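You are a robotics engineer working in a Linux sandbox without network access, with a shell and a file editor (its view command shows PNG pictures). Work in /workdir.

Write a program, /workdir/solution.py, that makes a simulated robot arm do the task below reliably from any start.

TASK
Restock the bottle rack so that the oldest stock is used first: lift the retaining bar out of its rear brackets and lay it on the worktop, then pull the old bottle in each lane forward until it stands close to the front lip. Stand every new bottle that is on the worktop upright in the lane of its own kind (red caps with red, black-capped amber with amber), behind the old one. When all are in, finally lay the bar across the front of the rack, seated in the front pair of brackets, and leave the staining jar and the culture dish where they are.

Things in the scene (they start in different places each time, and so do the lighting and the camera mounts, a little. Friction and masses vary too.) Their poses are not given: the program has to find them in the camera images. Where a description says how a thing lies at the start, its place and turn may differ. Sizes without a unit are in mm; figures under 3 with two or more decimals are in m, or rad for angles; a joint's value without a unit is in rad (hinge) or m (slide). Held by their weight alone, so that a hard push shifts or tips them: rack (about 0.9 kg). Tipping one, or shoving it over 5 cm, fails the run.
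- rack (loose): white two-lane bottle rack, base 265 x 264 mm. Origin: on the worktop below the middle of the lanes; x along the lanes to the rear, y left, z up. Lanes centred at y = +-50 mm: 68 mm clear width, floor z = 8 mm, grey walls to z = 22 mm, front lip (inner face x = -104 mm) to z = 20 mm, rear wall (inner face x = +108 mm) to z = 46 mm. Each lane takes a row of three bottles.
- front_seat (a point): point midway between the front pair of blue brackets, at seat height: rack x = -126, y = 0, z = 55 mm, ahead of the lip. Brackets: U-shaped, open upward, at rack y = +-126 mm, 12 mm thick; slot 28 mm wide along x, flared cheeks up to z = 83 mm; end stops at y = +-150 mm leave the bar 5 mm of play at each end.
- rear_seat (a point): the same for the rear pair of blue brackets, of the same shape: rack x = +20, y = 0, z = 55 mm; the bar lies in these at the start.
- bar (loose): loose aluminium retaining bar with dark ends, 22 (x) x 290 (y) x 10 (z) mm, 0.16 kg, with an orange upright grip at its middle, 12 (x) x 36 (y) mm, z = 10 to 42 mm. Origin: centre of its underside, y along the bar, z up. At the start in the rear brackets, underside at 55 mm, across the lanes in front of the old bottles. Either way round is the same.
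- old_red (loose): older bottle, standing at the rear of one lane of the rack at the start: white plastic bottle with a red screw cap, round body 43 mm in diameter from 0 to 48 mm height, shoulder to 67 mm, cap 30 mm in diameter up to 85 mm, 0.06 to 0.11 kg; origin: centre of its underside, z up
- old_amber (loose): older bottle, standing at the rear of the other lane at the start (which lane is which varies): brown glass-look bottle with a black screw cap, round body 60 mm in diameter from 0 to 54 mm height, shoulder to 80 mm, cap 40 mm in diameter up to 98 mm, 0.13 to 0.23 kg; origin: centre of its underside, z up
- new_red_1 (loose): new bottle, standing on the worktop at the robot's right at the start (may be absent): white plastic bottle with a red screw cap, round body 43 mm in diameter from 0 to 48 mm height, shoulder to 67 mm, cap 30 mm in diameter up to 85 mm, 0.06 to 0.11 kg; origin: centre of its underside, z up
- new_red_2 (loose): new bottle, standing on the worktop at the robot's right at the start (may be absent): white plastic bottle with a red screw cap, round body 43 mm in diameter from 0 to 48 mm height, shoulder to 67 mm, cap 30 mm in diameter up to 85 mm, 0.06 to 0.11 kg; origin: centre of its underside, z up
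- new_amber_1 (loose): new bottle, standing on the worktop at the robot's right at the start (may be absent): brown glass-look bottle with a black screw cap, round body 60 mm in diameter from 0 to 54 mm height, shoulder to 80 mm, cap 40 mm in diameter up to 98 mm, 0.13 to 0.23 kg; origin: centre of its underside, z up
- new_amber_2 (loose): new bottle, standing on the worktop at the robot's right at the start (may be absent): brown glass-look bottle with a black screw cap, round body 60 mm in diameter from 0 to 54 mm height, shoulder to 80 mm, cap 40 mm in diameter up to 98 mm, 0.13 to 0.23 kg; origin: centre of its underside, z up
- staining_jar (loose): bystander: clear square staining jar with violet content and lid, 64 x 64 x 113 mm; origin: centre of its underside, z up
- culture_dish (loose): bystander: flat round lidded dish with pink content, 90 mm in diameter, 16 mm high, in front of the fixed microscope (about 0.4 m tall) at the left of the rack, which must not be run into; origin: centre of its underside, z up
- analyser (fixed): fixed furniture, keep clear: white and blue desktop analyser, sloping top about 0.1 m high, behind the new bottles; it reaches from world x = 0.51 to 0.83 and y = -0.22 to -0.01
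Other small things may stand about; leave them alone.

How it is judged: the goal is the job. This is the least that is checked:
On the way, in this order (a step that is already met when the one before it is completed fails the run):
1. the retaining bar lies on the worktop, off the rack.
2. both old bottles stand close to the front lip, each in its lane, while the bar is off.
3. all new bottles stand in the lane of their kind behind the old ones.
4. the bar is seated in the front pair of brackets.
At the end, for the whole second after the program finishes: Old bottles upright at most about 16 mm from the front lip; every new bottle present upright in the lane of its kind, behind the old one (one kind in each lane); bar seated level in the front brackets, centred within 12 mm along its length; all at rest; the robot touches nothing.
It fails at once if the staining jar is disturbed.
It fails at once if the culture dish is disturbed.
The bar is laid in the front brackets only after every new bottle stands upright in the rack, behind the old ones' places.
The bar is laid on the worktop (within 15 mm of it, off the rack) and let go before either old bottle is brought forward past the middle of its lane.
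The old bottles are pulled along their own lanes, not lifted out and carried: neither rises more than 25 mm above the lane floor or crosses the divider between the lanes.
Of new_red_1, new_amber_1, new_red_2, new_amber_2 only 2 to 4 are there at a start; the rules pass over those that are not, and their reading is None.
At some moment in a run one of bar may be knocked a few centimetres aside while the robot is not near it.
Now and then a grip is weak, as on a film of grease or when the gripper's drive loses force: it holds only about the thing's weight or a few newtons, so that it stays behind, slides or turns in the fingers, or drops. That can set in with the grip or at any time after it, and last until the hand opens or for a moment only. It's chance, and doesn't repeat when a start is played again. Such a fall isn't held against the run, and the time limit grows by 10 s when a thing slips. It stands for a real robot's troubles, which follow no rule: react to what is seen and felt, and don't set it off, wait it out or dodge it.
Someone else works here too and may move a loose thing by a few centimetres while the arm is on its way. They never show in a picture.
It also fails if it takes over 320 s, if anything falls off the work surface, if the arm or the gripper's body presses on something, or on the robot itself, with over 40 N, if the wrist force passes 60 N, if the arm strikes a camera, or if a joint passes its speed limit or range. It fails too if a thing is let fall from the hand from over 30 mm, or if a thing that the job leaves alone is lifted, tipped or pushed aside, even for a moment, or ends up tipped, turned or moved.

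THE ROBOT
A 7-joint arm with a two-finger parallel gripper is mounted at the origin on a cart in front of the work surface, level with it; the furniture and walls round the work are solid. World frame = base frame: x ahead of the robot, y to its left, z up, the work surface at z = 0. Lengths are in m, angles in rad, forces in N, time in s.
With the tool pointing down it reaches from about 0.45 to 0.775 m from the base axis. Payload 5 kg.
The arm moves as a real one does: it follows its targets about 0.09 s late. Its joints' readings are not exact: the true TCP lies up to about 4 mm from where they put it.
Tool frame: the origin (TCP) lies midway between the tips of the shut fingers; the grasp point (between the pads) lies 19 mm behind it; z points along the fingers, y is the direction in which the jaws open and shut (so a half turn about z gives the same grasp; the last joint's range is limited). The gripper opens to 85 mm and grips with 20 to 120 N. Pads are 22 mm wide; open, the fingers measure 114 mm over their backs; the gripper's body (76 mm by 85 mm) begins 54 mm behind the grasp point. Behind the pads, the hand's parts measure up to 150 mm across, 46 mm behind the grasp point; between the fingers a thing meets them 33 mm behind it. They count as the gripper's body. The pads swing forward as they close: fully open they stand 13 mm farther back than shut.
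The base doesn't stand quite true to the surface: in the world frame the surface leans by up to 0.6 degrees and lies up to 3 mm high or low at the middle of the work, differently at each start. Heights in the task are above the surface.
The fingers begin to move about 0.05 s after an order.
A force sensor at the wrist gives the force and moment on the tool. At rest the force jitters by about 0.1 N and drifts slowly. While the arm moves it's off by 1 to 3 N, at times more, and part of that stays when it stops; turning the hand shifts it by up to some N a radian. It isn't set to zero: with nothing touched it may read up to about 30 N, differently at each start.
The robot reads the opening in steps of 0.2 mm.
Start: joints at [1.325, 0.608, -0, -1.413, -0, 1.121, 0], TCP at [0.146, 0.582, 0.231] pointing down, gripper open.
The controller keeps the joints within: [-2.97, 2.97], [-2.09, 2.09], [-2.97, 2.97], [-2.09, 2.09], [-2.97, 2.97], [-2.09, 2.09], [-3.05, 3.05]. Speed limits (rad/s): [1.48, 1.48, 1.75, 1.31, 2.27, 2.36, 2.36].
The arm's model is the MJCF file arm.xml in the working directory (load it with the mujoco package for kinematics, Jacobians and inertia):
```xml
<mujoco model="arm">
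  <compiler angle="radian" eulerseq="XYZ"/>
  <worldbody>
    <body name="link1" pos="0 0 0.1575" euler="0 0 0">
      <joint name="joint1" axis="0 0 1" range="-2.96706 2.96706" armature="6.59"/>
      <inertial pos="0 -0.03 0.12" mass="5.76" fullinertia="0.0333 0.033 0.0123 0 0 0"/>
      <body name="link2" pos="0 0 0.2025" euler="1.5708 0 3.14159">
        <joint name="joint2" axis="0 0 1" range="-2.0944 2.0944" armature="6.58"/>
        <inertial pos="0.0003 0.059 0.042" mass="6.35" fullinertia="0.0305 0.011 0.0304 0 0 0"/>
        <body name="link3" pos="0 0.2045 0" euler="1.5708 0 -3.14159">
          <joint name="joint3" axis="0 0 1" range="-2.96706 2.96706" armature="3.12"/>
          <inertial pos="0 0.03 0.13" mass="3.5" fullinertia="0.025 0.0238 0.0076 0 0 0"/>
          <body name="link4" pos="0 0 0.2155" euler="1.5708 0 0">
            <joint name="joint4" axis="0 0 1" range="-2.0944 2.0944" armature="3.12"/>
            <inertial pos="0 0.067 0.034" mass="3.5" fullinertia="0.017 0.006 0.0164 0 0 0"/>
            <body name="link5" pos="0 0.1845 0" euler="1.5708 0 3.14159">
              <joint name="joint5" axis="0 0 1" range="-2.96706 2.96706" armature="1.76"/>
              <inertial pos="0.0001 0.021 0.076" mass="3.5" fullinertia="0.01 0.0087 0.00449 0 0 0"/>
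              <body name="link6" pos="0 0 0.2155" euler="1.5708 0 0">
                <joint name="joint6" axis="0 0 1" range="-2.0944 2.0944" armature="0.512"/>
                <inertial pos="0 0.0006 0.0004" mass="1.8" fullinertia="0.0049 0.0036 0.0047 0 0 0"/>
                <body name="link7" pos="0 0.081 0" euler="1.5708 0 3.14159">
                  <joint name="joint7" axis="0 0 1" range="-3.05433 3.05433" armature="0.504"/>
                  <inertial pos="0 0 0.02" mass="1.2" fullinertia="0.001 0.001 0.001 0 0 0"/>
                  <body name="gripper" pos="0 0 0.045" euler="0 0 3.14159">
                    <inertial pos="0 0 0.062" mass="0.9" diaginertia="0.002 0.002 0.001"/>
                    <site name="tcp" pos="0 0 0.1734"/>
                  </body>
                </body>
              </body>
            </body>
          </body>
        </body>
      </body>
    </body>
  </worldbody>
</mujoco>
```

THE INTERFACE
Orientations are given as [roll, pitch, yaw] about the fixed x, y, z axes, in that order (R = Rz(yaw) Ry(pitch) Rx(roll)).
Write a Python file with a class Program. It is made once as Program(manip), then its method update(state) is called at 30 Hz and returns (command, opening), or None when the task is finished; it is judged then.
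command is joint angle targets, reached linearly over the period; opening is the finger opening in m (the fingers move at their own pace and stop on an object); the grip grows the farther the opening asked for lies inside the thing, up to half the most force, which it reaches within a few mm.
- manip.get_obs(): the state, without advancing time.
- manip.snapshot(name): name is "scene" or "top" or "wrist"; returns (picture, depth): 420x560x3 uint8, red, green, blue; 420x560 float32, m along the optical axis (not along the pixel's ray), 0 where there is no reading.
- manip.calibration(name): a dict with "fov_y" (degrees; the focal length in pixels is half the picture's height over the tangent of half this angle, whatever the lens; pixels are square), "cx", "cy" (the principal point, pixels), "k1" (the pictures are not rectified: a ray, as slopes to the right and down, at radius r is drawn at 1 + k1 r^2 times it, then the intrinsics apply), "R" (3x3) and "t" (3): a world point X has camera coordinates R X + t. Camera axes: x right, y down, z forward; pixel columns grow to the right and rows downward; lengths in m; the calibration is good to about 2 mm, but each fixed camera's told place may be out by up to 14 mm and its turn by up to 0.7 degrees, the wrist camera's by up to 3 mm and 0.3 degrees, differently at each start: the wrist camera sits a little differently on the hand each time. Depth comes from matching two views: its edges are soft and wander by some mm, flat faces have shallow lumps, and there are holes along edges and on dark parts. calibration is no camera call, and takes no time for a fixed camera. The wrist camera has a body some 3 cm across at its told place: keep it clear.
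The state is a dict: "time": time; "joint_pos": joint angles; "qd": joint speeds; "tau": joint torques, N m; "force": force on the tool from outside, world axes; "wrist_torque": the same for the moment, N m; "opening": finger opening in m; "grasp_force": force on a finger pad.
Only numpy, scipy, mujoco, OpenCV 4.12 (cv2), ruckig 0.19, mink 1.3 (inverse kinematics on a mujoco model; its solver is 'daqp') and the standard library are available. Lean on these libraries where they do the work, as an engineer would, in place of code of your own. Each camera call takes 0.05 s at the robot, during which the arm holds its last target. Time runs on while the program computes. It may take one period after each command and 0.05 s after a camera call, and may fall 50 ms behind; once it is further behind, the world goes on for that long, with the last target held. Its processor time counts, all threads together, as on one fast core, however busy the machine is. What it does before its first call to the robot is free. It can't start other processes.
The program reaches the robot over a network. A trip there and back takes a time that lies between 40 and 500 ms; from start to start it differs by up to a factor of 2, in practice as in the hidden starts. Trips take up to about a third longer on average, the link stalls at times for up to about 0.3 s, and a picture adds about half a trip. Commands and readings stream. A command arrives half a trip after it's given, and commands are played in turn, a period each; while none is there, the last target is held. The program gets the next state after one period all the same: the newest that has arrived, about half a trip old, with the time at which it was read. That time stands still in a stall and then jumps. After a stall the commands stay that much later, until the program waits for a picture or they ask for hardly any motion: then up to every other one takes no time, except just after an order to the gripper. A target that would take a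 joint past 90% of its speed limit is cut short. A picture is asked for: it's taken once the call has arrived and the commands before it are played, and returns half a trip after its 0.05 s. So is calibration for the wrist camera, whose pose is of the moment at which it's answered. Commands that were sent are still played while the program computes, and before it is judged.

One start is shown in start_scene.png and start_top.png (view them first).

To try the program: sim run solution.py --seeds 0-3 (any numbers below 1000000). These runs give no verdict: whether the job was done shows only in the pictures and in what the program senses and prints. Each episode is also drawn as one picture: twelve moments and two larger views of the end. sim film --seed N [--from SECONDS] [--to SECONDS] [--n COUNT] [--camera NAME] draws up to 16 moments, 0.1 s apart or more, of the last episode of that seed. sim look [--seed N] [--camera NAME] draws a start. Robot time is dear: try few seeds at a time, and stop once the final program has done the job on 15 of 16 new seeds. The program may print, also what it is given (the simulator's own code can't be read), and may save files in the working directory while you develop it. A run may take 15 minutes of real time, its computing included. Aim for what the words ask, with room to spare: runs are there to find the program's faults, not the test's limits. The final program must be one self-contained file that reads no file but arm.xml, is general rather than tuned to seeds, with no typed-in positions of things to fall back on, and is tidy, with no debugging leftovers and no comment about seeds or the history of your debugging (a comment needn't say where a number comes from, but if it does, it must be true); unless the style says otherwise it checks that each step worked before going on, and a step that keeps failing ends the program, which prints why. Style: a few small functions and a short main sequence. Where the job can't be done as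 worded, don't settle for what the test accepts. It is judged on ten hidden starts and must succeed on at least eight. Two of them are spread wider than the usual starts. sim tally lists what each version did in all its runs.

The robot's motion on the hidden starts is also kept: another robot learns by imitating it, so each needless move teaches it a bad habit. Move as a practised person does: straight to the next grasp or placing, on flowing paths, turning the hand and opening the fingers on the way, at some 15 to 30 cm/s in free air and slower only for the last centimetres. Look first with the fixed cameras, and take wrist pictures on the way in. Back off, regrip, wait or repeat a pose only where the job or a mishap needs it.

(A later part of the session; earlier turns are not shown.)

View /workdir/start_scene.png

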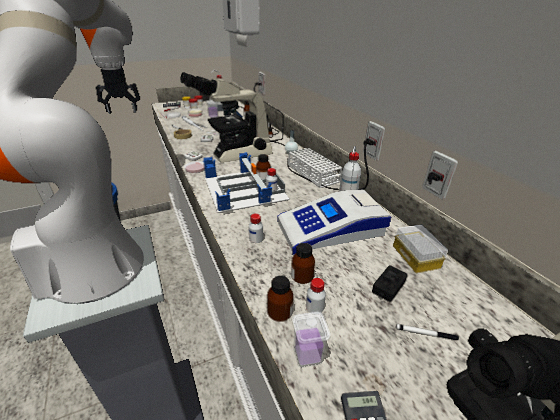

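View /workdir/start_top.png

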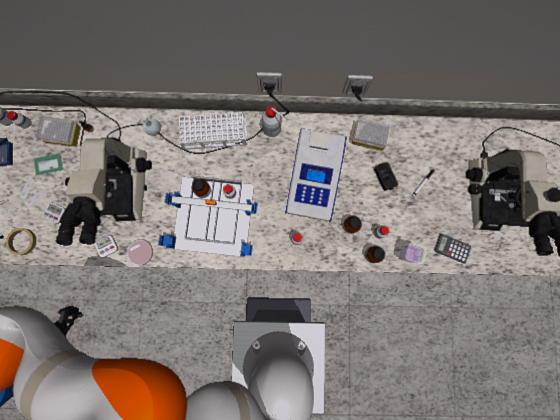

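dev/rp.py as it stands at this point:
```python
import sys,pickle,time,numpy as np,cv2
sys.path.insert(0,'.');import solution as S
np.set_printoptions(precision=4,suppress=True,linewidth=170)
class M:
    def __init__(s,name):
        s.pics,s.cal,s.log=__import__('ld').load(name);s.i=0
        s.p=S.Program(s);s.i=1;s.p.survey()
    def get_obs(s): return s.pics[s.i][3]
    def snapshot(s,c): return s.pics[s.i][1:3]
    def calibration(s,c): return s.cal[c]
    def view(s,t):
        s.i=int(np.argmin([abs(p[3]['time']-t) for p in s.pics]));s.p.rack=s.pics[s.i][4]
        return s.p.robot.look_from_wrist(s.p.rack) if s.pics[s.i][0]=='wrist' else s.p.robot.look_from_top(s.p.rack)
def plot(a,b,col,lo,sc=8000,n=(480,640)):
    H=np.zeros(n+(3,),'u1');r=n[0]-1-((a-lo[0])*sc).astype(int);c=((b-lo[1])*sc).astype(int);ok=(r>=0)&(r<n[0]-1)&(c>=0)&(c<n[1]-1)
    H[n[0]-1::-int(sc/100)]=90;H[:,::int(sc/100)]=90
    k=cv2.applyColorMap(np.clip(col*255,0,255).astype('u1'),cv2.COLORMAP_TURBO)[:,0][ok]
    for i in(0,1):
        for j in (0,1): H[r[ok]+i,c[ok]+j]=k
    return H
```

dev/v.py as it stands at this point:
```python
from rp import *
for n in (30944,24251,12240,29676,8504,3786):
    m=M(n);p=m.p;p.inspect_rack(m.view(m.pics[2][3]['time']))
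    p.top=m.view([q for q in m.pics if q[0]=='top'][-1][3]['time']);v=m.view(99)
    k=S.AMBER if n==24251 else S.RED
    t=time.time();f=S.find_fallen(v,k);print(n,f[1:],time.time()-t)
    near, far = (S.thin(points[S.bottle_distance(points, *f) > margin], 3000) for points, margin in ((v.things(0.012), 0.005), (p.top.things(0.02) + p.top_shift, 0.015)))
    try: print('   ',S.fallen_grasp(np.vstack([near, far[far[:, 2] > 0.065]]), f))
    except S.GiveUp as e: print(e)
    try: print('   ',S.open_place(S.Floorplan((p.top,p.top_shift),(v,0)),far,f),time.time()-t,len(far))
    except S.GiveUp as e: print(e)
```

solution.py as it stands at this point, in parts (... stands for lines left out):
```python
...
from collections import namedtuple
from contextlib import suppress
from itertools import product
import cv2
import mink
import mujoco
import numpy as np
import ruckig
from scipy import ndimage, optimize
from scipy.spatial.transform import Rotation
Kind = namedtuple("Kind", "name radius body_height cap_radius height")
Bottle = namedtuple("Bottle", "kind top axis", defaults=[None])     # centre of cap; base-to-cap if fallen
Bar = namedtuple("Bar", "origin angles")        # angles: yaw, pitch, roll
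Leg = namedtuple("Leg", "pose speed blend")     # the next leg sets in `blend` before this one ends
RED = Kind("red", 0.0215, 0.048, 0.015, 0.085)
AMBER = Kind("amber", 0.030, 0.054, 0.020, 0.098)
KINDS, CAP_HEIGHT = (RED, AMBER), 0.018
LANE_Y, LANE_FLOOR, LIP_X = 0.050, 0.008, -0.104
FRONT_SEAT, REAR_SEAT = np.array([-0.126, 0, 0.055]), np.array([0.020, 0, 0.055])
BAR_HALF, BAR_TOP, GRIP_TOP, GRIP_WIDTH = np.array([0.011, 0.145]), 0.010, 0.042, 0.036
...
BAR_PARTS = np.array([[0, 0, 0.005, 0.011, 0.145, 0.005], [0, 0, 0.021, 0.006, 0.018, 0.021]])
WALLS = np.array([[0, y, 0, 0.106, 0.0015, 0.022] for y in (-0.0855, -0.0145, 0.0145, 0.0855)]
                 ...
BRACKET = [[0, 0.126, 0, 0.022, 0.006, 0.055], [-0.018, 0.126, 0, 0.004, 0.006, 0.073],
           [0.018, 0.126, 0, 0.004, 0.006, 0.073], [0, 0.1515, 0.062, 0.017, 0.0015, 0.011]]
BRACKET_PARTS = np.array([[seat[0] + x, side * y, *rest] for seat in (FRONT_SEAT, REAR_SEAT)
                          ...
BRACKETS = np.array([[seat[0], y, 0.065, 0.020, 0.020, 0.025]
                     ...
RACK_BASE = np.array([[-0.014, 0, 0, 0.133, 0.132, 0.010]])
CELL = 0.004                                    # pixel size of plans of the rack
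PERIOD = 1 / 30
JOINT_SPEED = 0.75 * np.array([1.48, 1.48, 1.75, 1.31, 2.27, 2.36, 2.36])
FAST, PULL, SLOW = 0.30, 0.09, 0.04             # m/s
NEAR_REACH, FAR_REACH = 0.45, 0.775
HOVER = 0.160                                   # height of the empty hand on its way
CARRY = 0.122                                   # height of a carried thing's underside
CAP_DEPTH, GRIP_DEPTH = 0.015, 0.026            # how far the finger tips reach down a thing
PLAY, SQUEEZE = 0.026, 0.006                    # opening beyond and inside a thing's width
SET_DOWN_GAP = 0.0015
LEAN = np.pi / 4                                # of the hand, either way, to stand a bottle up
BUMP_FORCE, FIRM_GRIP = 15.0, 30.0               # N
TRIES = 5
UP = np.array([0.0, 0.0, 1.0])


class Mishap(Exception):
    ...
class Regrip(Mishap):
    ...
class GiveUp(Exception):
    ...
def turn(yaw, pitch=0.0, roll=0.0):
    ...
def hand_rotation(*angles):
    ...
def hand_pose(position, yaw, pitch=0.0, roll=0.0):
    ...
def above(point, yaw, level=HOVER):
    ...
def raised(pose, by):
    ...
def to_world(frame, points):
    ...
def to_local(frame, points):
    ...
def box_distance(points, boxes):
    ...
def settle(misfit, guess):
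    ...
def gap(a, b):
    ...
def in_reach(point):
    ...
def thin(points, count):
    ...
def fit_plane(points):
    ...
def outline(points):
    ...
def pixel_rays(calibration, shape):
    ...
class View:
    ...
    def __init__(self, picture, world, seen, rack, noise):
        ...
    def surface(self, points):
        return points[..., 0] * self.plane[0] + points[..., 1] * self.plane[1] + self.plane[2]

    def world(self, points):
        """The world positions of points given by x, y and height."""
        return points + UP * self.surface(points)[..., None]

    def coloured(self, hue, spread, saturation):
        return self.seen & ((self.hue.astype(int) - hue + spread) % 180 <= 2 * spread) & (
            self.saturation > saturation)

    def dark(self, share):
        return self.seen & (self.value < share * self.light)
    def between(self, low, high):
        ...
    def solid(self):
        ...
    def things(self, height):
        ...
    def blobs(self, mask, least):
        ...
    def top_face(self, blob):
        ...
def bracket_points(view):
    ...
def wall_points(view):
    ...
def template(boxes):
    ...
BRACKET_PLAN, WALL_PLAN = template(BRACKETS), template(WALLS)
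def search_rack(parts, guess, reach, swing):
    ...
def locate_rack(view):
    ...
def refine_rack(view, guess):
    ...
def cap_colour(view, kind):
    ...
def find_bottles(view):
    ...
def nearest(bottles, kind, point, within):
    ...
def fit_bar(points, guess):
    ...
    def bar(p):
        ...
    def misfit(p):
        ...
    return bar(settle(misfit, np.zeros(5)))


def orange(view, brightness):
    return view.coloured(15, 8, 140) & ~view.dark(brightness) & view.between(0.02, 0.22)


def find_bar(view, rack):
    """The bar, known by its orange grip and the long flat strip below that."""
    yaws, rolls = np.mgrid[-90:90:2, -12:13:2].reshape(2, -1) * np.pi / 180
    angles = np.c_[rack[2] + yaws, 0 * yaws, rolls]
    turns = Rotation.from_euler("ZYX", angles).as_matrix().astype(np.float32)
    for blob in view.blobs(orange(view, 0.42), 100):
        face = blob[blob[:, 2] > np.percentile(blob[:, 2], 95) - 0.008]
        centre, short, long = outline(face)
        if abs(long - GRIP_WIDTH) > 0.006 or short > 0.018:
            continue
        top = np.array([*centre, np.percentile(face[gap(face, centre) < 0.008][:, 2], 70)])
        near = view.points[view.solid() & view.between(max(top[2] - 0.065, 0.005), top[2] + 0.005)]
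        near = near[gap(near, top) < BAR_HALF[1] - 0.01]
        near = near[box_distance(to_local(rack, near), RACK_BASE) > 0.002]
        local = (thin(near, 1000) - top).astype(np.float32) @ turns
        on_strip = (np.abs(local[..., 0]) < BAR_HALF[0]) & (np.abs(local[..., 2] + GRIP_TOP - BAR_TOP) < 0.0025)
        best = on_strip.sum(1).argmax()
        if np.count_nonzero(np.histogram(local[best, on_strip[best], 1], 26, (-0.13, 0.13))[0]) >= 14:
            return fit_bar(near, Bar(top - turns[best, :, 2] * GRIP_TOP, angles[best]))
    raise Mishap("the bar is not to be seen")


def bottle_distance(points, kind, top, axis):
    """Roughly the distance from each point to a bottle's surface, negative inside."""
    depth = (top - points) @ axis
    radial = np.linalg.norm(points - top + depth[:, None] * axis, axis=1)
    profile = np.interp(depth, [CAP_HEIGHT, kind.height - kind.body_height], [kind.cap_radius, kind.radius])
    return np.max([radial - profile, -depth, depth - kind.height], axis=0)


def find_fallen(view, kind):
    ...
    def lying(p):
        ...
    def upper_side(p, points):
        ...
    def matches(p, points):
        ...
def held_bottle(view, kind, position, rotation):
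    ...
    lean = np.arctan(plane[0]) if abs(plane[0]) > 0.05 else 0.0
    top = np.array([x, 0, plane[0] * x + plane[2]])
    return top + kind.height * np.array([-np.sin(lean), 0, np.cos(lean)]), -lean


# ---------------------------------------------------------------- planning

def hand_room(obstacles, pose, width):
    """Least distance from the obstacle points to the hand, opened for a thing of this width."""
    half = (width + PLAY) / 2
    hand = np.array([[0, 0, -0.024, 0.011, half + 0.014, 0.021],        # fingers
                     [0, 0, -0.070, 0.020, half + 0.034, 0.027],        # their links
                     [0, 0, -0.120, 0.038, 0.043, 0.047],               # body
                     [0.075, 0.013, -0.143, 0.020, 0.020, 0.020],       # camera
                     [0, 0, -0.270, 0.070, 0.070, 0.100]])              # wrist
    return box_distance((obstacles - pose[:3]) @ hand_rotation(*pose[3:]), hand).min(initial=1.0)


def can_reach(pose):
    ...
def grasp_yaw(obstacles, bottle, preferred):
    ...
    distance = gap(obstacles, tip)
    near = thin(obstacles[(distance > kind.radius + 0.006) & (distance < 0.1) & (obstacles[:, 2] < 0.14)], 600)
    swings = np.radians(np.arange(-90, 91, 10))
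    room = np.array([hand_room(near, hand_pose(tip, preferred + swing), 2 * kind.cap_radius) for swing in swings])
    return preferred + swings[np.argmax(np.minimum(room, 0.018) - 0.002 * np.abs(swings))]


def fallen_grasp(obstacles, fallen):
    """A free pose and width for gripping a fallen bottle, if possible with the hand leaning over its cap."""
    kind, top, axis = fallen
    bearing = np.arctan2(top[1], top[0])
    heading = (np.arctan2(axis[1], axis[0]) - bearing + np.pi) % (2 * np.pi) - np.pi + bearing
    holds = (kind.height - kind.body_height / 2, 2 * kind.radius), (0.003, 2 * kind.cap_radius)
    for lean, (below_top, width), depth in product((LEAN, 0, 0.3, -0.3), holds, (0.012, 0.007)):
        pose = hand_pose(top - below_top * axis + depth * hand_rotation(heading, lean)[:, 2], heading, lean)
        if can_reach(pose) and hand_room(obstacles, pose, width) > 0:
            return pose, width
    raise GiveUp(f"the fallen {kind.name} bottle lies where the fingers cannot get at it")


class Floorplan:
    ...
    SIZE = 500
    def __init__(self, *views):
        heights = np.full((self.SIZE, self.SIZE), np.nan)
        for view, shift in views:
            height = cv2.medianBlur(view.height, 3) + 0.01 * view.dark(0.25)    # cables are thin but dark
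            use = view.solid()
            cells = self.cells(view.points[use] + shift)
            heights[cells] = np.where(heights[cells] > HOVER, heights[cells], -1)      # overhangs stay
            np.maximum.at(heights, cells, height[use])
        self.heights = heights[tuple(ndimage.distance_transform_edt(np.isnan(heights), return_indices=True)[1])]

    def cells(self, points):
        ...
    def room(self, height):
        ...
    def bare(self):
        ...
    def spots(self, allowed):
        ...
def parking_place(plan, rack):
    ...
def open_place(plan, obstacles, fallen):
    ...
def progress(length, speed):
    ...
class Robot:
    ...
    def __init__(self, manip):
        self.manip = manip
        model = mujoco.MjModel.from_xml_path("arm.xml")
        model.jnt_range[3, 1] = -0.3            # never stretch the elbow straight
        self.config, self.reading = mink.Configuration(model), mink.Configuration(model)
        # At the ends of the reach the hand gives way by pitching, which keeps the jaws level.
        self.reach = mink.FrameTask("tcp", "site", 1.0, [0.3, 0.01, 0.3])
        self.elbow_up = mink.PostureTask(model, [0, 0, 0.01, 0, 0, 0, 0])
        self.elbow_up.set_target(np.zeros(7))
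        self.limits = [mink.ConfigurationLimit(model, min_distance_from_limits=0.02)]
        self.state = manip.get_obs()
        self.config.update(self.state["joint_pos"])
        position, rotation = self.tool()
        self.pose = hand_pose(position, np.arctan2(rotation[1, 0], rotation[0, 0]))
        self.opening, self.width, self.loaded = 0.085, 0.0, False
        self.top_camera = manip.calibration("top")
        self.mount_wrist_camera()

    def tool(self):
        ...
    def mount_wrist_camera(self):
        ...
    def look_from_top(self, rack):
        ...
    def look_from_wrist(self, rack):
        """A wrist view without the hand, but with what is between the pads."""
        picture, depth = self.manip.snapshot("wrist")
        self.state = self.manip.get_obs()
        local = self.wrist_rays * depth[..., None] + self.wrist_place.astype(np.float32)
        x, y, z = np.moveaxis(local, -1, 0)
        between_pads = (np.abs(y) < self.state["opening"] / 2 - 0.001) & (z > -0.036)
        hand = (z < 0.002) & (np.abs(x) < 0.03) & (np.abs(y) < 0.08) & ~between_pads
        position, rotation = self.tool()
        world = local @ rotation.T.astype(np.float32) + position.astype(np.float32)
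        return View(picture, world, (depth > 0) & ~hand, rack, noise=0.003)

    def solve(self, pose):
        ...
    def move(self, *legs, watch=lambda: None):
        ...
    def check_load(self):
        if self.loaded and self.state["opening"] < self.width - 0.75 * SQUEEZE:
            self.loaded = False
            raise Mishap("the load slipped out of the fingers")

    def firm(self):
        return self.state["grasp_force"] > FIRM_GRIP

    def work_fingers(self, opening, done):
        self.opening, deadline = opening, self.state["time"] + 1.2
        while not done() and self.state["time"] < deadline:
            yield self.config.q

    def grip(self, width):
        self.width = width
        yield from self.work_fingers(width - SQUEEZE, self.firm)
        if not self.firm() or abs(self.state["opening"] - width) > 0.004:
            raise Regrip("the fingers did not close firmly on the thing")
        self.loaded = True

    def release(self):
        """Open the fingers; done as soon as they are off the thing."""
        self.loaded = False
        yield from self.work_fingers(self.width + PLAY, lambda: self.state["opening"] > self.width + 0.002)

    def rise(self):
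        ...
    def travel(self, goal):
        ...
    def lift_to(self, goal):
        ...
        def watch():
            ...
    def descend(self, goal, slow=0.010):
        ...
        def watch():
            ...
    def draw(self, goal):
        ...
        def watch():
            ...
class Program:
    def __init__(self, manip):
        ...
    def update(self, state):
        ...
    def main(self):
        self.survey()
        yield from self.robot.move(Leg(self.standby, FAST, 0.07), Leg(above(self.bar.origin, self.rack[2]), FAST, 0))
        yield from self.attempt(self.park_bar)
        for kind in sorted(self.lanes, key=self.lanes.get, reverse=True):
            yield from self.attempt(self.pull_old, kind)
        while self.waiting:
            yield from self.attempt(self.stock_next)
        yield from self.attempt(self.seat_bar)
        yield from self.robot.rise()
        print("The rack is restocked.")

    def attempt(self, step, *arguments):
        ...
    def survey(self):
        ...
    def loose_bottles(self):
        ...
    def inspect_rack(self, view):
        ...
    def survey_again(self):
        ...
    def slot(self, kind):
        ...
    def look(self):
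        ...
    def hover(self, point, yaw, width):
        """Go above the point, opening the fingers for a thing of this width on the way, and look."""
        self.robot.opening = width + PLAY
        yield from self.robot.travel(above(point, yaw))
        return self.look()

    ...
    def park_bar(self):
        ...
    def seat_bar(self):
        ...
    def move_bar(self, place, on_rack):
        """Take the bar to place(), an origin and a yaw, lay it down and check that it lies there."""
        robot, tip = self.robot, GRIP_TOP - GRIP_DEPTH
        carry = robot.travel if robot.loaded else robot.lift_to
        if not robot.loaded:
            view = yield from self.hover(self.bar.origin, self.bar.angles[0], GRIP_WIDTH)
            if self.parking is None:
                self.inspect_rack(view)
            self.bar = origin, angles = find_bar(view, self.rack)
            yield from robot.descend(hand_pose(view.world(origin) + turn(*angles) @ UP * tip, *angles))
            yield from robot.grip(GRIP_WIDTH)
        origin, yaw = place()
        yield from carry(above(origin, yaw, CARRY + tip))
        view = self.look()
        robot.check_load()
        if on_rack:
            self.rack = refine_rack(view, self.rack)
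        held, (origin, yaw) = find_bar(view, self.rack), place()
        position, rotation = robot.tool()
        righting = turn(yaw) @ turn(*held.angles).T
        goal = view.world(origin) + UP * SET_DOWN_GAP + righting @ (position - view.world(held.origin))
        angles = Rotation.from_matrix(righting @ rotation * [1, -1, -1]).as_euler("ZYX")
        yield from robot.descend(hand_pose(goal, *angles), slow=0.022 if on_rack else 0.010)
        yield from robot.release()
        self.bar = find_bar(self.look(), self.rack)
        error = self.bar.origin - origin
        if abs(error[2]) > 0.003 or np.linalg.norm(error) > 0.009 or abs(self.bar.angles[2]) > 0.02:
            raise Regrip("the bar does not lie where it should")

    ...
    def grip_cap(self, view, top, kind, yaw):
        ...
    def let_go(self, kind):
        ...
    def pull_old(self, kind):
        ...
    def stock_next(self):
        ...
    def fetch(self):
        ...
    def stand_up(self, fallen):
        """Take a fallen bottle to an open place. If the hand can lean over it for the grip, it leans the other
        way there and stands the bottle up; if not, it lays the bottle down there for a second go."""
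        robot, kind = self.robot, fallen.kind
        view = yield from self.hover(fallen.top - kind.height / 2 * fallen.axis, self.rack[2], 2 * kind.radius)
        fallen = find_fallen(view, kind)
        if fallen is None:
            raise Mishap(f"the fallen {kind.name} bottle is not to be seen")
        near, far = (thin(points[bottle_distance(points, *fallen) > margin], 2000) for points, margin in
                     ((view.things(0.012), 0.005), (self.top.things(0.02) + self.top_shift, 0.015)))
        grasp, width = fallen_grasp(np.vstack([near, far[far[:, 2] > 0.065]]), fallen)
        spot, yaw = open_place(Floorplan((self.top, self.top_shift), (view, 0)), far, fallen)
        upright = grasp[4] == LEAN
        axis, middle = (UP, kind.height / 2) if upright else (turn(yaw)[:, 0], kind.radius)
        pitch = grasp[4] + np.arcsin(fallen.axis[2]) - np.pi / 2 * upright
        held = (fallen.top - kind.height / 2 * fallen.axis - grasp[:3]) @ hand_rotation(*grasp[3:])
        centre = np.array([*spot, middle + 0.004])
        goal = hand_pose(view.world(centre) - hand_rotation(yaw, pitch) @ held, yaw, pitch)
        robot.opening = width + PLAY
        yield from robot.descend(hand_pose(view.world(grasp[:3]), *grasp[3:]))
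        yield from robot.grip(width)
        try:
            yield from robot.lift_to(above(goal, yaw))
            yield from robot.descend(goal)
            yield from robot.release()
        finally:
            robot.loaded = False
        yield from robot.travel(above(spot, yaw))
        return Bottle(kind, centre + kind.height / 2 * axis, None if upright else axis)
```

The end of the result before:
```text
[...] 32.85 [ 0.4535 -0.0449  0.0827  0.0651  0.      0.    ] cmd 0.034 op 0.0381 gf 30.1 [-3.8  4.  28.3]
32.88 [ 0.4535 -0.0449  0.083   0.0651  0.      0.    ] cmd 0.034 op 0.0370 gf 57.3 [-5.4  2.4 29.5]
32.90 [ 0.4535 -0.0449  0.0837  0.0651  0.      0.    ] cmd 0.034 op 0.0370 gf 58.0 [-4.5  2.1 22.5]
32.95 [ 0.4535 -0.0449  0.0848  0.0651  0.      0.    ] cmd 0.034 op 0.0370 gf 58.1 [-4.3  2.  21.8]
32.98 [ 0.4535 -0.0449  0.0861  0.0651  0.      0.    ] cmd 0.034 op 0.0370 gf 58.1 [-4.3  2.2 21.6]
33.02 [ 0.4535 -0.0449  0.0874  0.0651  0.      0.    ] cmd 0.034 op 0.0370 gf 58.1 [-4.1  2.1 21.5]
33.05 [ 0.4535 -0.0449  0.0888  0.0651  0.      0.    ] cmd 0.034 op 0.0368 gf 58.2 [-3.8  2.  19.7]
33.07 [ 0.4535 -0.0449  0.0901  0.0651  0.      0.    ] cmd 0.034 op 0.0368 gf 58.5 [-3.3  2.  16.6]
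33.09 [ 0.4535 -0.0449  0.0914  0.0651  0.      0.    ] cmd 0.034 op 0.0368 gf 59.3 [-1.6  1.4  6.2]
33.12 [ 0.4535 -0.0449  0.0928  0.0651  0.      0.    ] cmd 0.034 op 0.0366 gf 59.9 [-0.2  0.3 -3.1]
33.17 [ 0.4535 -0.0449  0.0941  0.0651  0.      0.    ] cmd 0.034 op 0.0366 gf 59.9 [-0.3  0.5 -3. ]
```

```bash
cd /workdir; python - <<'E'
s=open('solution.py').read()
def rep(a,b):
    global s
    assert s.count(a)==1,a
    s=s.replace(a,b)
def between(a,b,new):
    global s
    i=s.index(a);j=s.index(b,i) if b else len(s)
    s=s[:i]+new+s[j:]
between("def find_bar","def bottle_distance",'''def find_bar(view, rack):
    """The bar, known by its orange grip and the long flat strip below that."""
    for blob in view.blobs(orange(view, 0.42), 100):
        face = blob[blob[:, 2] > np.percentile(blob[:, 2], 95) - 0.008]
        centre, short, long = outline(face)
        if abs(long - GRIP_WIDTH) > 0.006 or short > 0.018:
            continue
        top = np.array([*centre, np.percentile(face[np.argsort(gap(face, centre))[:30], 2], 70)])
        dx, dy = cv2.fitLine(face[:, :2].astype(np.float32), cv2.DIST_L2, 0, 1e-4, 1e-4).ravel()[:2]
        yaw = (np.arctan2(dy, dx) - rack[2]) % np.pi + rack[2] - np.pi / 2
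        near = view.things(max(top[2] - 0.065, 0.005))
        near = near[gap(near, top) < BAR_HALF[1] - 0.01]
        across, along, up = to_local((*centre, yaw), near - UP * top[2]).T
        near = near[(np.abs(across) < 0.014 + 0.15 * np.abs(along)) & (np.abs(up + 0.02) < 0.025 + 0.2 * np.abs(along))
                    & (box_distance(to_local(rack, near), RACK_BASE) > 0.001)]
        angles = np.radians(list(product(range(-8, 9), [0], range(-12, 13)))) + [yaw, 0, 0]
        turns = Rotation.from_euler("ZYX", angles).as_matrix()
        local = (thin(near, 1000) - top) @ turns
        on_strip = (np.abs(local[..., 0]) < BAR_HALF[0]) & (np.abs(local[..., 2] + GRIP_TOP - BAR_TOP) < 0.002)
        best = on_strip.sum(1).argmax()
        if np.count_nonzero(np.histogram(local[best, on_strip[best], 1], 26, (-0.13, 0.13))[0]) >= 13:
            return fit_bar(near, Bar(top - turns[best, :, 2] * GRIP_TOP, angles[best]))
    raise Mishap("the bar is not to be seen")


''')
rep("def fallen_grasp",'''def bar_grasp(obstacles, bar):
    """The hand's pose on the bar's grip, a little to one side if the bar lies against something."""
    axes = turn(*bar.angles)
    near = obstacles[(gap(obstacles, bar.origin) < 0.1) & (np.abs((obstacles - bar.origin) @ axes[:, 0]) > 0.011)]
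    poses = [hand_pose(bar.origin + axes @ [x, 0, GRIP_TOP - GRIP_DEPTH], *bar.angles) for x in (0, -0.005, 0.005)]
    return max(poses, key=lambda pose: min(np.percentile(hand_gaps(near, pose, GRIP_WIDTH), 1), 0.004))


def fallen_grasp''')
rep('''def hand_room(obstacles, pose, width):
    """Least distance from the obstacle points to the hand, opened for a thing of this width."""''','''def hand_room(obstacles, pose, width):
    """Distance from the hand, opened for a thing of this width, to all but two stray obstacle points."""''')
rep("    return box_distance((obstacles - pose[:3]) @ hand_rotation(*pose[3:]), hand).min(initial=1.0)","    distances = box_distance((obstacles - pose[:3]) @ hand_rotation(*pose[3:]), hand)\n    return np.sort(np.r_[distances, 1, 1, 1])[2]")
rep("min(np.percentile(hand_gaps(near, pose, GRIP_WIDTH), 1), 0.004)","min(hand_room(thin(near, 2000), pose, GRIP_WIDTH), 0.004)")
rep("""            self.bar = origin, angles = find_bar(view, self.rack)
            yield from robot.descend(hand_pose(view.world(origin) + turn(*angles) @ UP * tip, *angles))
""","""            self.bar = find_bar(view, self.rack)
            yield from robot.descend(view.world_pose(bar_grasp(view.things(self.bar.origin[2] + 0.014), self.bar)))
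""")
rep("hand_pose(view.world(grasp[:3]), *grasp[3:])","view.world_pose(grasp)")
rep("    def coloured(self",'''    def world_pose(self, pose):
        return raised(pose, self.surface(pose))

    def coloured(self''')
rep("if can_reach(pose) and hand_room(obstacles, pose, width) > 0:","if can_reach(pose) and pose[2] > 0.007 + 0.011 * abs(lean) and hand_room(obstacles, pose, width) > 0:")
rep("""        self.heights = heights[tuple(ndimage.distance_transform_edt(np.isnan(heights), return_indices=True)[1])]
""","""        unseen, closest = ndimage.distance_transform_edt(np.isnan(heights), return_indices=True)
        self.heights = np.where(unseen * CELL < 0.025, heights[tuple(closest)], -1)     # -1: no worktop known
""")
rep("""        self.width = width
        yield from self.work_fingers(width - SQUEEZE, self.firm)
""","""        \"\"\"Close on a thing, the last millimetres gently, and check that it is held.\"\"\"
        self.width = width
        for beyond in [0.003] * 5 + [0.0015, 0.0, -0.0015, -0.003]:
            self.opening = width + beyond
            yield self.config.q
        yield from self.work_fingers(width - SQUEEZE, self.firm)
""")
rep("self.robot.opening = width + PLAY","self.robot.open_for(width)")
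rep("robot.opening = width + PLAY\n","robot.open_for(width)\n")
rep("    def work_fingers","""    def open_for(self, width):
        self.opening = min(width + PLAY, FULL_OPENING)

    def work_fingers""")
rep("self.opening, self.width, self.loaded = 0.085,","self.opening, self.width, self.loaded = FULL_OPENING,")
rep("SET_DOWN_GAP = 0.0015\n","FULL_OPENING, SET_DOWN_GAP = 0.085, 0.0015\n")
rep("""        yield from self.work_fingers(self.width + PLAY, lambda: self.state["opening"] > self.width + 0.002)""","""        self.open_for(self.width)
        yield from self.wait_for(lambda: self.state["opening"] > self.width + 0.002)""")
rep("""    def work_fingers(self, opening, done):
        self.opening, deadline = opening, self.state["time"] + 1.2
""","""    def wait_for(self, done):
        deadline = self.state["time"] + 1.2
""")
rep("[0.0015, 0.0, -0.0015, -0.003]","[0.0015, 0.0, -0.0015, -0.003, -SQUEEZE]")
rep("self.work_fingers(width - SQUEEZE, self.firm)","self.wait_for(self.firm)")
rep("        yield from self.robot.move(Leg(self.standby","        self.robot.open_for(GRIP_WIDTH)\n        yield from self.robot.move(Leg(self.standby")
open('solution.py','w').write(s)
E
cat > dev/v.py <<'E'
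from rp import *
import glob
for f in sorted(glob.glob('data/run_*')):
  m=M(f[9:-4]);n=0;T=[]
  for i,p in enumerate(m.pics[2:]):
    if p[0]=='top': continue
    t=p[3]['time'];v=m.view(t);t0=time.time();r=m.p.rack
    if p[3]['opening']>.0635 or p[3]['opening']<.033 or .0365<p[3]['opening']<.057: continue
    try: b=S.find_bar(v,r)
    except S.Mishap: print('  MISS',f,round(t,1),p[3]['opening']);continue
    T.append(time.time()-t0);n+=1
    g=S.bar_grasp(v.things(b.origin[2]+.014),b)
    if p[3]['opening']>.05 and m.p.robot.tool()[0][2]>.15 and S.gap(g,b.origin)>.002 or abs(b.angles[1:]).max()>.03: print('  ',f,round(t,1),S.to_local(r,b.origin),b.angles-[r[2],0,0],g[:3]-b.origin)
  print(f,n,np.round(max(T),2))
E
OMP_NUM_THREADS=1 python dev/v.py
```

```text
  MISS data/run_12240.pkl 90.7 0.06192
  MISS data/run_12240.pkl 96.1 0.06192
  MISS data/run_12240.pkl 101.5 0.06192
  MISS data/run_12240.pkl 106.9 0.06192
  MISS data/run_12240.pkl 112.5 0.06192
data/run_12240.pkl 2 0.18
data/run_14418.pkl 3 0.05
   data/run_20368.pkl 46.4 [ 0.1296  0.0062 -0.    ] [0.0147 0.0053 0.0005] [-0.0049  0.0006  0.016 ]
data/run_20368.pkl 6 0.06
   data/run_22242.pkl 47.8 [ 0.126  -0.0227  0.    ] [0.0029 0.0124 0.0001] [0.0052 0.0005 0.0159]
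data/run_22242.pkl 6 0.38
data/run_24251.pkl 2 0.05
data/run_2815.pkl 1 0.72
data/run_28884.pkl 6 0.06
data/run_29676.pkl 2 0.05
data/run_30944.pkl 5 0.07
data/run_31418.pkl 2 0.09
data/run_31933.pkl 7 0.16
data/run_3786.pkl 5 0.06
  MISS data/run_423.pkl 59.9 0.036320000000000005
data/run_423.pkl 2 0.05
data/run_4271.pkl 6 0.05
data/run_4595.pkl 6 0.09
   data/run_6624.pkl 3.7 [0.0181 0.0104 0.0548] [0.0158 0.004  0.0004] [-0.0049 -0.0004  0.016 ]
data/run_6624.pkl 6 0.07
data/run_7577.pkl 2 0.05
   data/run_8504.pkl 90.9 [ 0.1286  0.012  -0.    ] [-0.0064  0.0055 -0.0004] [ 0.005  -0.0007  0.016 ]
data/run_8504.pkl 6 0.06
```

```bash
cd /workdir; cat > dev/v3.py <<'E'
from rp import *
m=M(12240);v=m.view(90.7);print(v.plane,v.light)
for b in v.blobs(S.orange(v,.42),100):
    face=b[b[:,2]>np.percentile(b[:,2],95)-.008];print(len(b),np.percentile(b[:,2],[5,50,95]),S.outline(face))
h=cv2.applyColorMap(np.clip((v.height+.02)/.1*255,0,255).astype('u1'),cv2.COLORMAP_TURBO);h[~v.solid()]=0
ims=[h]
for n,t in((20368,46.4),(6624,3.7)):
    m=M(n);v=m.view(t);b=S.find_bar(v,m.p.rack);o=v.things(b.origin[2]+.014);l=(o-b.origin)@S.turn(*b.angles)
    k=(abs(l[:,1])<.07)&(abs(l[:,0])<.05);ims.append(plot(l[k,2],l[k,0],abs(l[k,1])/.07,(0,-.04),sc=7000,n=(420,560)))
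cv2.imwrite('pics/b.png',np.hstack(ims))
E
python dev/v3.py
```

View /workdir/pics/b.png

```text
[-0.0091  0.002   0.0063] 177.0
604 [0.0266 0.0406 0.0424] (array([0.7719, 0.1633]), 0.01974036730825901, 0.03486643731594086)
```

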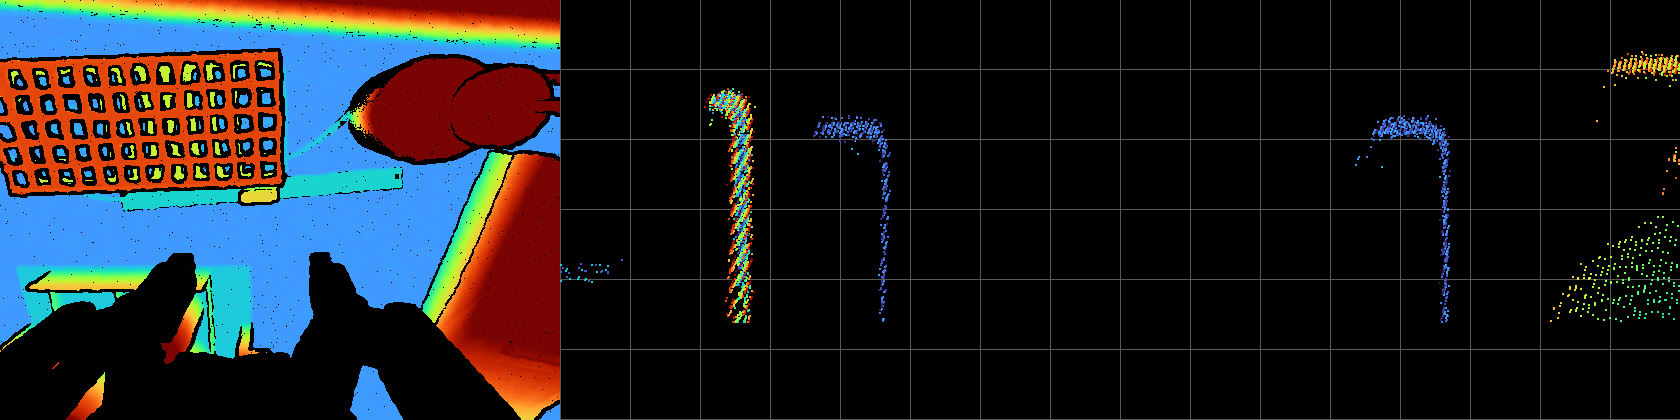

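```bash
cd /workdir; cat > dev/v3.py <<'E'
from rp import *
for n,t in((20368,46.4),(6624,3.7),(22242,47.8)):
    m=M(n);v=m.view(t);b=S.find_bar(v,m.p.rack);o=v.things(b.origin[2]+.014);l=(o-b.origin)@S.turn(*b.angles)
    k=(abs(l[:,1])<.08)&(abs(l[:,0])<.1)&(abs(l[:,0])>.011)&(l[:,2]>.06)
    print(n,k.sum(),l[k][::max(1,k.sum()//12)])
E
python dev/v3.py
```

```text
20368 259 [[0.0999 0.0796 0.065 ]
 [0.0996 0.0546 0.0641]
 [0.0991 0.0667 0.0637]
 [0.0989 0.0514 0.0622]
 [0.0983 0.0642 0.0627]
 [0.0977 0.0756 0.0646]
 [0.0976 0.0604 0.063 ]
 [0.097  0.0716 0.0614]
 [0.0963 0.0792 0.0633]
 [0.0961 0.0637 0.0624]
 [0.0955 0.067  0.0619]
 [0.0941 0.0733 0.0639]
 [0.0919 0.0794 0.0623]]
6624 6 [[0.0125 0.0195 0.136 ]
 [0.0127 0.0195 0.1373]
 [0.0129 0.0192 0.1396]
 [0.0125 0.0192 0.1398]
 [0.0125 0.0194 0.1407]
 [0.012  0.0194 0.1407]]
22242 4554 [[ 0.1    -0.0205  0.067 ]
 [ 0.0962 -0.0685  0.0642]
 [ 0.0941  0.028   0.0654]
 [ 0.0927  0.0444  0.0649]
 [ 0.0911  0.0462  0.0635]
 [-0.0323  0.0708  0.0689]
 [-0.04    0.0581  0.0727]
 [-0.0415  0.079   0.0843]
 [-0.0478  0.0587  0.0864]
 [-0.0486  0.0562  0.0962]
 [-0.0505  0.0696  0.1049]
 [-0.0623  0.0743  0.105 ]
 [-0.0767  0.066   0.1037]]
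```

```bash
cd /workdir; python - <<'E'
s=open('solution.py').read()
def rep(a,b):
    global s
    assert s.count(a)==1,a
    s=s.replace(a,b)
rep("(depth > 0) & ~hand, rack","(depth > 0) & ~ndimage.binary_dilation(hand, iterations=2), rack")
rep("view.blobs(orange(view, 0.42), 100)","view.blobs(orange(view, 0.42) & view.solid(), 100)")
rep("if abs(long - GRIP_WIDTH) > 0.006 or","if abs(long - GRIP_WIDTH) > 0.008 or")
rep("    near = obstacles[(gap(obstacles, bar.origin) < 0.1) & (np.abs((obstacles - bar.origin) @ axes[:, 0]) > 0.011)]","    beside = np.abs((obstacles - bar.origin) @ axes[:, 0]) > BAR_HALF[0]\n    near = obstacles[beside & (gap(obstacles, bar.origin) < 0.1) & (obstacles[:, 2] < 0.13)]")
open('solution.py','w').write(s)
E
sed -i 's/if p\[3\]\[.opening.\]>.05 and/if n==1 or t>m.pics[-1][3]["time"]-4 and 0 or p[3]["opening"]>.05 and/; s/if n==1 or/if p[3]["opening"]<.04 or/' dev/v.py; OMP_NUM_THREADS=1 python dev/v.py
```

```text
   data/run_12240.pkl 7.2 [ 0.1844 -0.129   0.1217] [ 0.0013 -0.0054 -0.0025] [-0.0001  0.      0.016 ]
   data/run_12240.pkl 90.7 [ 0.206  -0.1454 -0.0001] [ 0.0792 -0.0147  0.0002] [-0.0052 -0.0007  0.0159]
   data/run_12240.pkl 96.1 [ 0.2058 -0.1459 -0.0002] [ 0.0821 -0.0015 -0.0001] [-0.005  -0.0007  0.016 ]
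   data/run_12240.pkl 101.5 [ 0.2059 -0.1451 -0.0002] [ 0.0801 -0.0107 -0.0004] [-0.0051 -0.0007  0.0159]
   data/run_12240.pkl 106.9 [ 0.2058 -0.1456 -0.0002] [ 0.0823 -0.0026  0.0001] [-0.005  -0.0007  0.016 ]
   data/run_12240.pkl 112.5 [ 0.2058 -0.1458 -0.0002] [ 0.0817 -0.0057 -0.0002] [-0.005  -0.0007  0.016 ]
data/run_12240.pkl 7 0.07
   data/run_14418.pkl 10.9 [ 0.1662 -0.0014  0.1198] [ 0.0001  0.0004 -0.0003] [0.    0.    0.016]
data/run_14418.pkl 3 0.05
   data/run_20368.pkl 7.4 [0.1524 0.0142 0.1208] [ 0.0014  0.006  -0.0023] [0.0001 0.     0.016 ]
   data/run_20368.pkl 46.4 [ 0.1296  0.0064 -0.    ] [0.0146 0.0097 0.0003] [ 0.0051 -0.0006  0.016 ]
   data/run_20368.pkl 50.6 [-0.1255  0.      0.1211] [-0.0005  0.0082  0.0026] [ 0.0001 -0.0001  0.016 ]
data/run_20368.pkl 6 0.28
   data/run_22242.pkl 7.0 [0.1514 0.003  0.1264] [ 0.0014  0.0085 -0.0011] [0.0001 0.     0.016 ]
   data/run_22242.pkl 47.8 [ 0.126  -0.0225  0.0001] [ 0.0023  0.0132 -0.0003] [0.0052 0.0005 0.0159]
   data/run_22242.pkl 52.0 [-0.1263  0.0002  0.1251] [-0.0012  0.0113  0.0035] [ 0.0002 -0.      0.016 ]
data/run_22242.pkl 6 0.24
   data/run_24251.pkl 7.2 [ 0.1662 -0.0197  0.1211] [ 0.0009  0.0012 -0.0012] [0.    0.    0.016]
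data/run_24251.pkl 2 0.05
data/run_2815.pkl 1 0.39
   data/run_28884.pkl 6.7 [ 0.1648 -0.0162  0.1184] [-0.001  -0.0206  0.0017] [-0.0003 -0.0001  0.016 ]
   data/run_28884.pkl 62.5 [-0.1258  0.0001  0.127 ] [-0.002  -0.0005  0.0038] [-0.     -0.0001  0.016 ]
data/run_28884.pkl 6 0.47
   data/run_29676.pkl 7.3 [0.1504 0.009  0.1176] [ 0.0007  0.0067 -0.0034] [0.0001 0.     0.016 ]
data/run_29676.pkl 2 0.25
   data/run_30944.pkl 8.2 [-0.1915  0.0774  0.1206] [0.0027 0.0013 0.0014] [ 0.    -0.     0.016]
   data/run_30944.pkl 96.7 [-0.125  -0.0002  0.1205] [ 0.0002  0.0119 -0.0029] [0.0002 0.     0.016 ]
data/run_30944.pkl 5 0.18
   data/run_31418.pkl 7.6 [ 0.149  -0.0802  0.1162] [-0.0003 -0.0044 -0.0012] [-0.0001  0.      0.016 ]
data/run_31418.pkl 2 0.06
   data/run_31933.pkl 10.7 [ 0.1475 -0.0014  0.1235] [-0.0012  0.0115 -0.0022] [0.0002 0.     0.016 ]
   data/run_31933.pkl 49.8 [-0.1257 -0.      0.1225] [-0.0027  0.0079  0.0019] [ 0.0001 -0.      0.016 ]
data/run_31933.pkl 7 0.07
   data/run_3786.pkl 7.5 [ 0.1654 -0.0797  0.12  ] [-0.0006  0.0019 -0.    ] [ 0.    -0.     0.016]
   data/run_3786.pkl 108.0 [-0.1256  0.0003  0.1213] [-0.0005  0.0072  0.0048] [ 0.0001 -0.0001  0.016 ]
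data/run_3786.pkl 5 0.05
   data/run_423.pkl 7.6 [ 0.1532 -0.0213  0.1242] [ 0.      0.002  -0.0008] [0.    0.    0.016]
  MISS data/run_423.pkl 59.9 0.036320000000000005
data/run_423.pkl 2 0.07
   data/run_4271.pkl 7.2 [ 0.1471 -0.0085  0.1207] [ 0.0019 -0.0013 -0.0001] [-0.     0.     0.016]
   data/run_4271.pkl 61.2 [-0.1259  0.0001  0.1233] [0.0018 0.0033 0.0035] [ 0.     -0.0001  0.016 ]
data/run_4271.pkl 6 0.29
   data/run_4595.pkl 6.8 [ 0.1646 -0.0215  0.1238] [-0.0017  0.0105 -0.0017] [0.0002 0.     0.016 ]
   data/run_4595.pkl 44.4 [-0.1256  0.0001  0.1221] [-0.0023  0.0065  0.0019] [ 0.0001 -0.      0.016 ]
data/run_4595.pkl 6 0.15
   data/run_6624.pkl 7.2 [0.1514 0.0083 0.1236] [-0.0045  0.0092 -0.0009] [0.0001 0.     0.016 ]
   data/run_6624.pkl 58.6 [-0.1259 -0.      0.1233] [-0.0019  0.012   0.002 ] [ 0.0002 -0.      0.016 ]
data/run_6624.pkl 6 0.08
   data/run_7577.pkl 7.0 [ 0.1642 -0.0262  0.1231] [ 0.0016 -0.0013 -0.    ] [-0.     0.     0.016]
data/run_7577.pkl 2 0.05
   data/run_8504.pkl 7.7 [0.1652 0.0066 0.119 ] [ 0.0004 -0.0003 -0.0023] [-0.     0.     0.016]
   data/run_8504.pkl 45.1 [0.1262 0.0125 0.0001] [-0.0067  0.0257 -0.0011] [ 0.0004 -0.      0.016 ]
   data/run_8504.pkl 90.9 [ 0.1286  0.0116 -0.0001] [-0.0066  0.0039 -0.0006] [ 0.005  -0.0007  0.016 ]
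   data/run_8504.pkl 95.6 [-0.1265  0.      0.121 ] [ 0.     -0.0077  0.0031] [-0.0001 -0.      0.016 ]
data/run_8504.pkl 6 0.05
```

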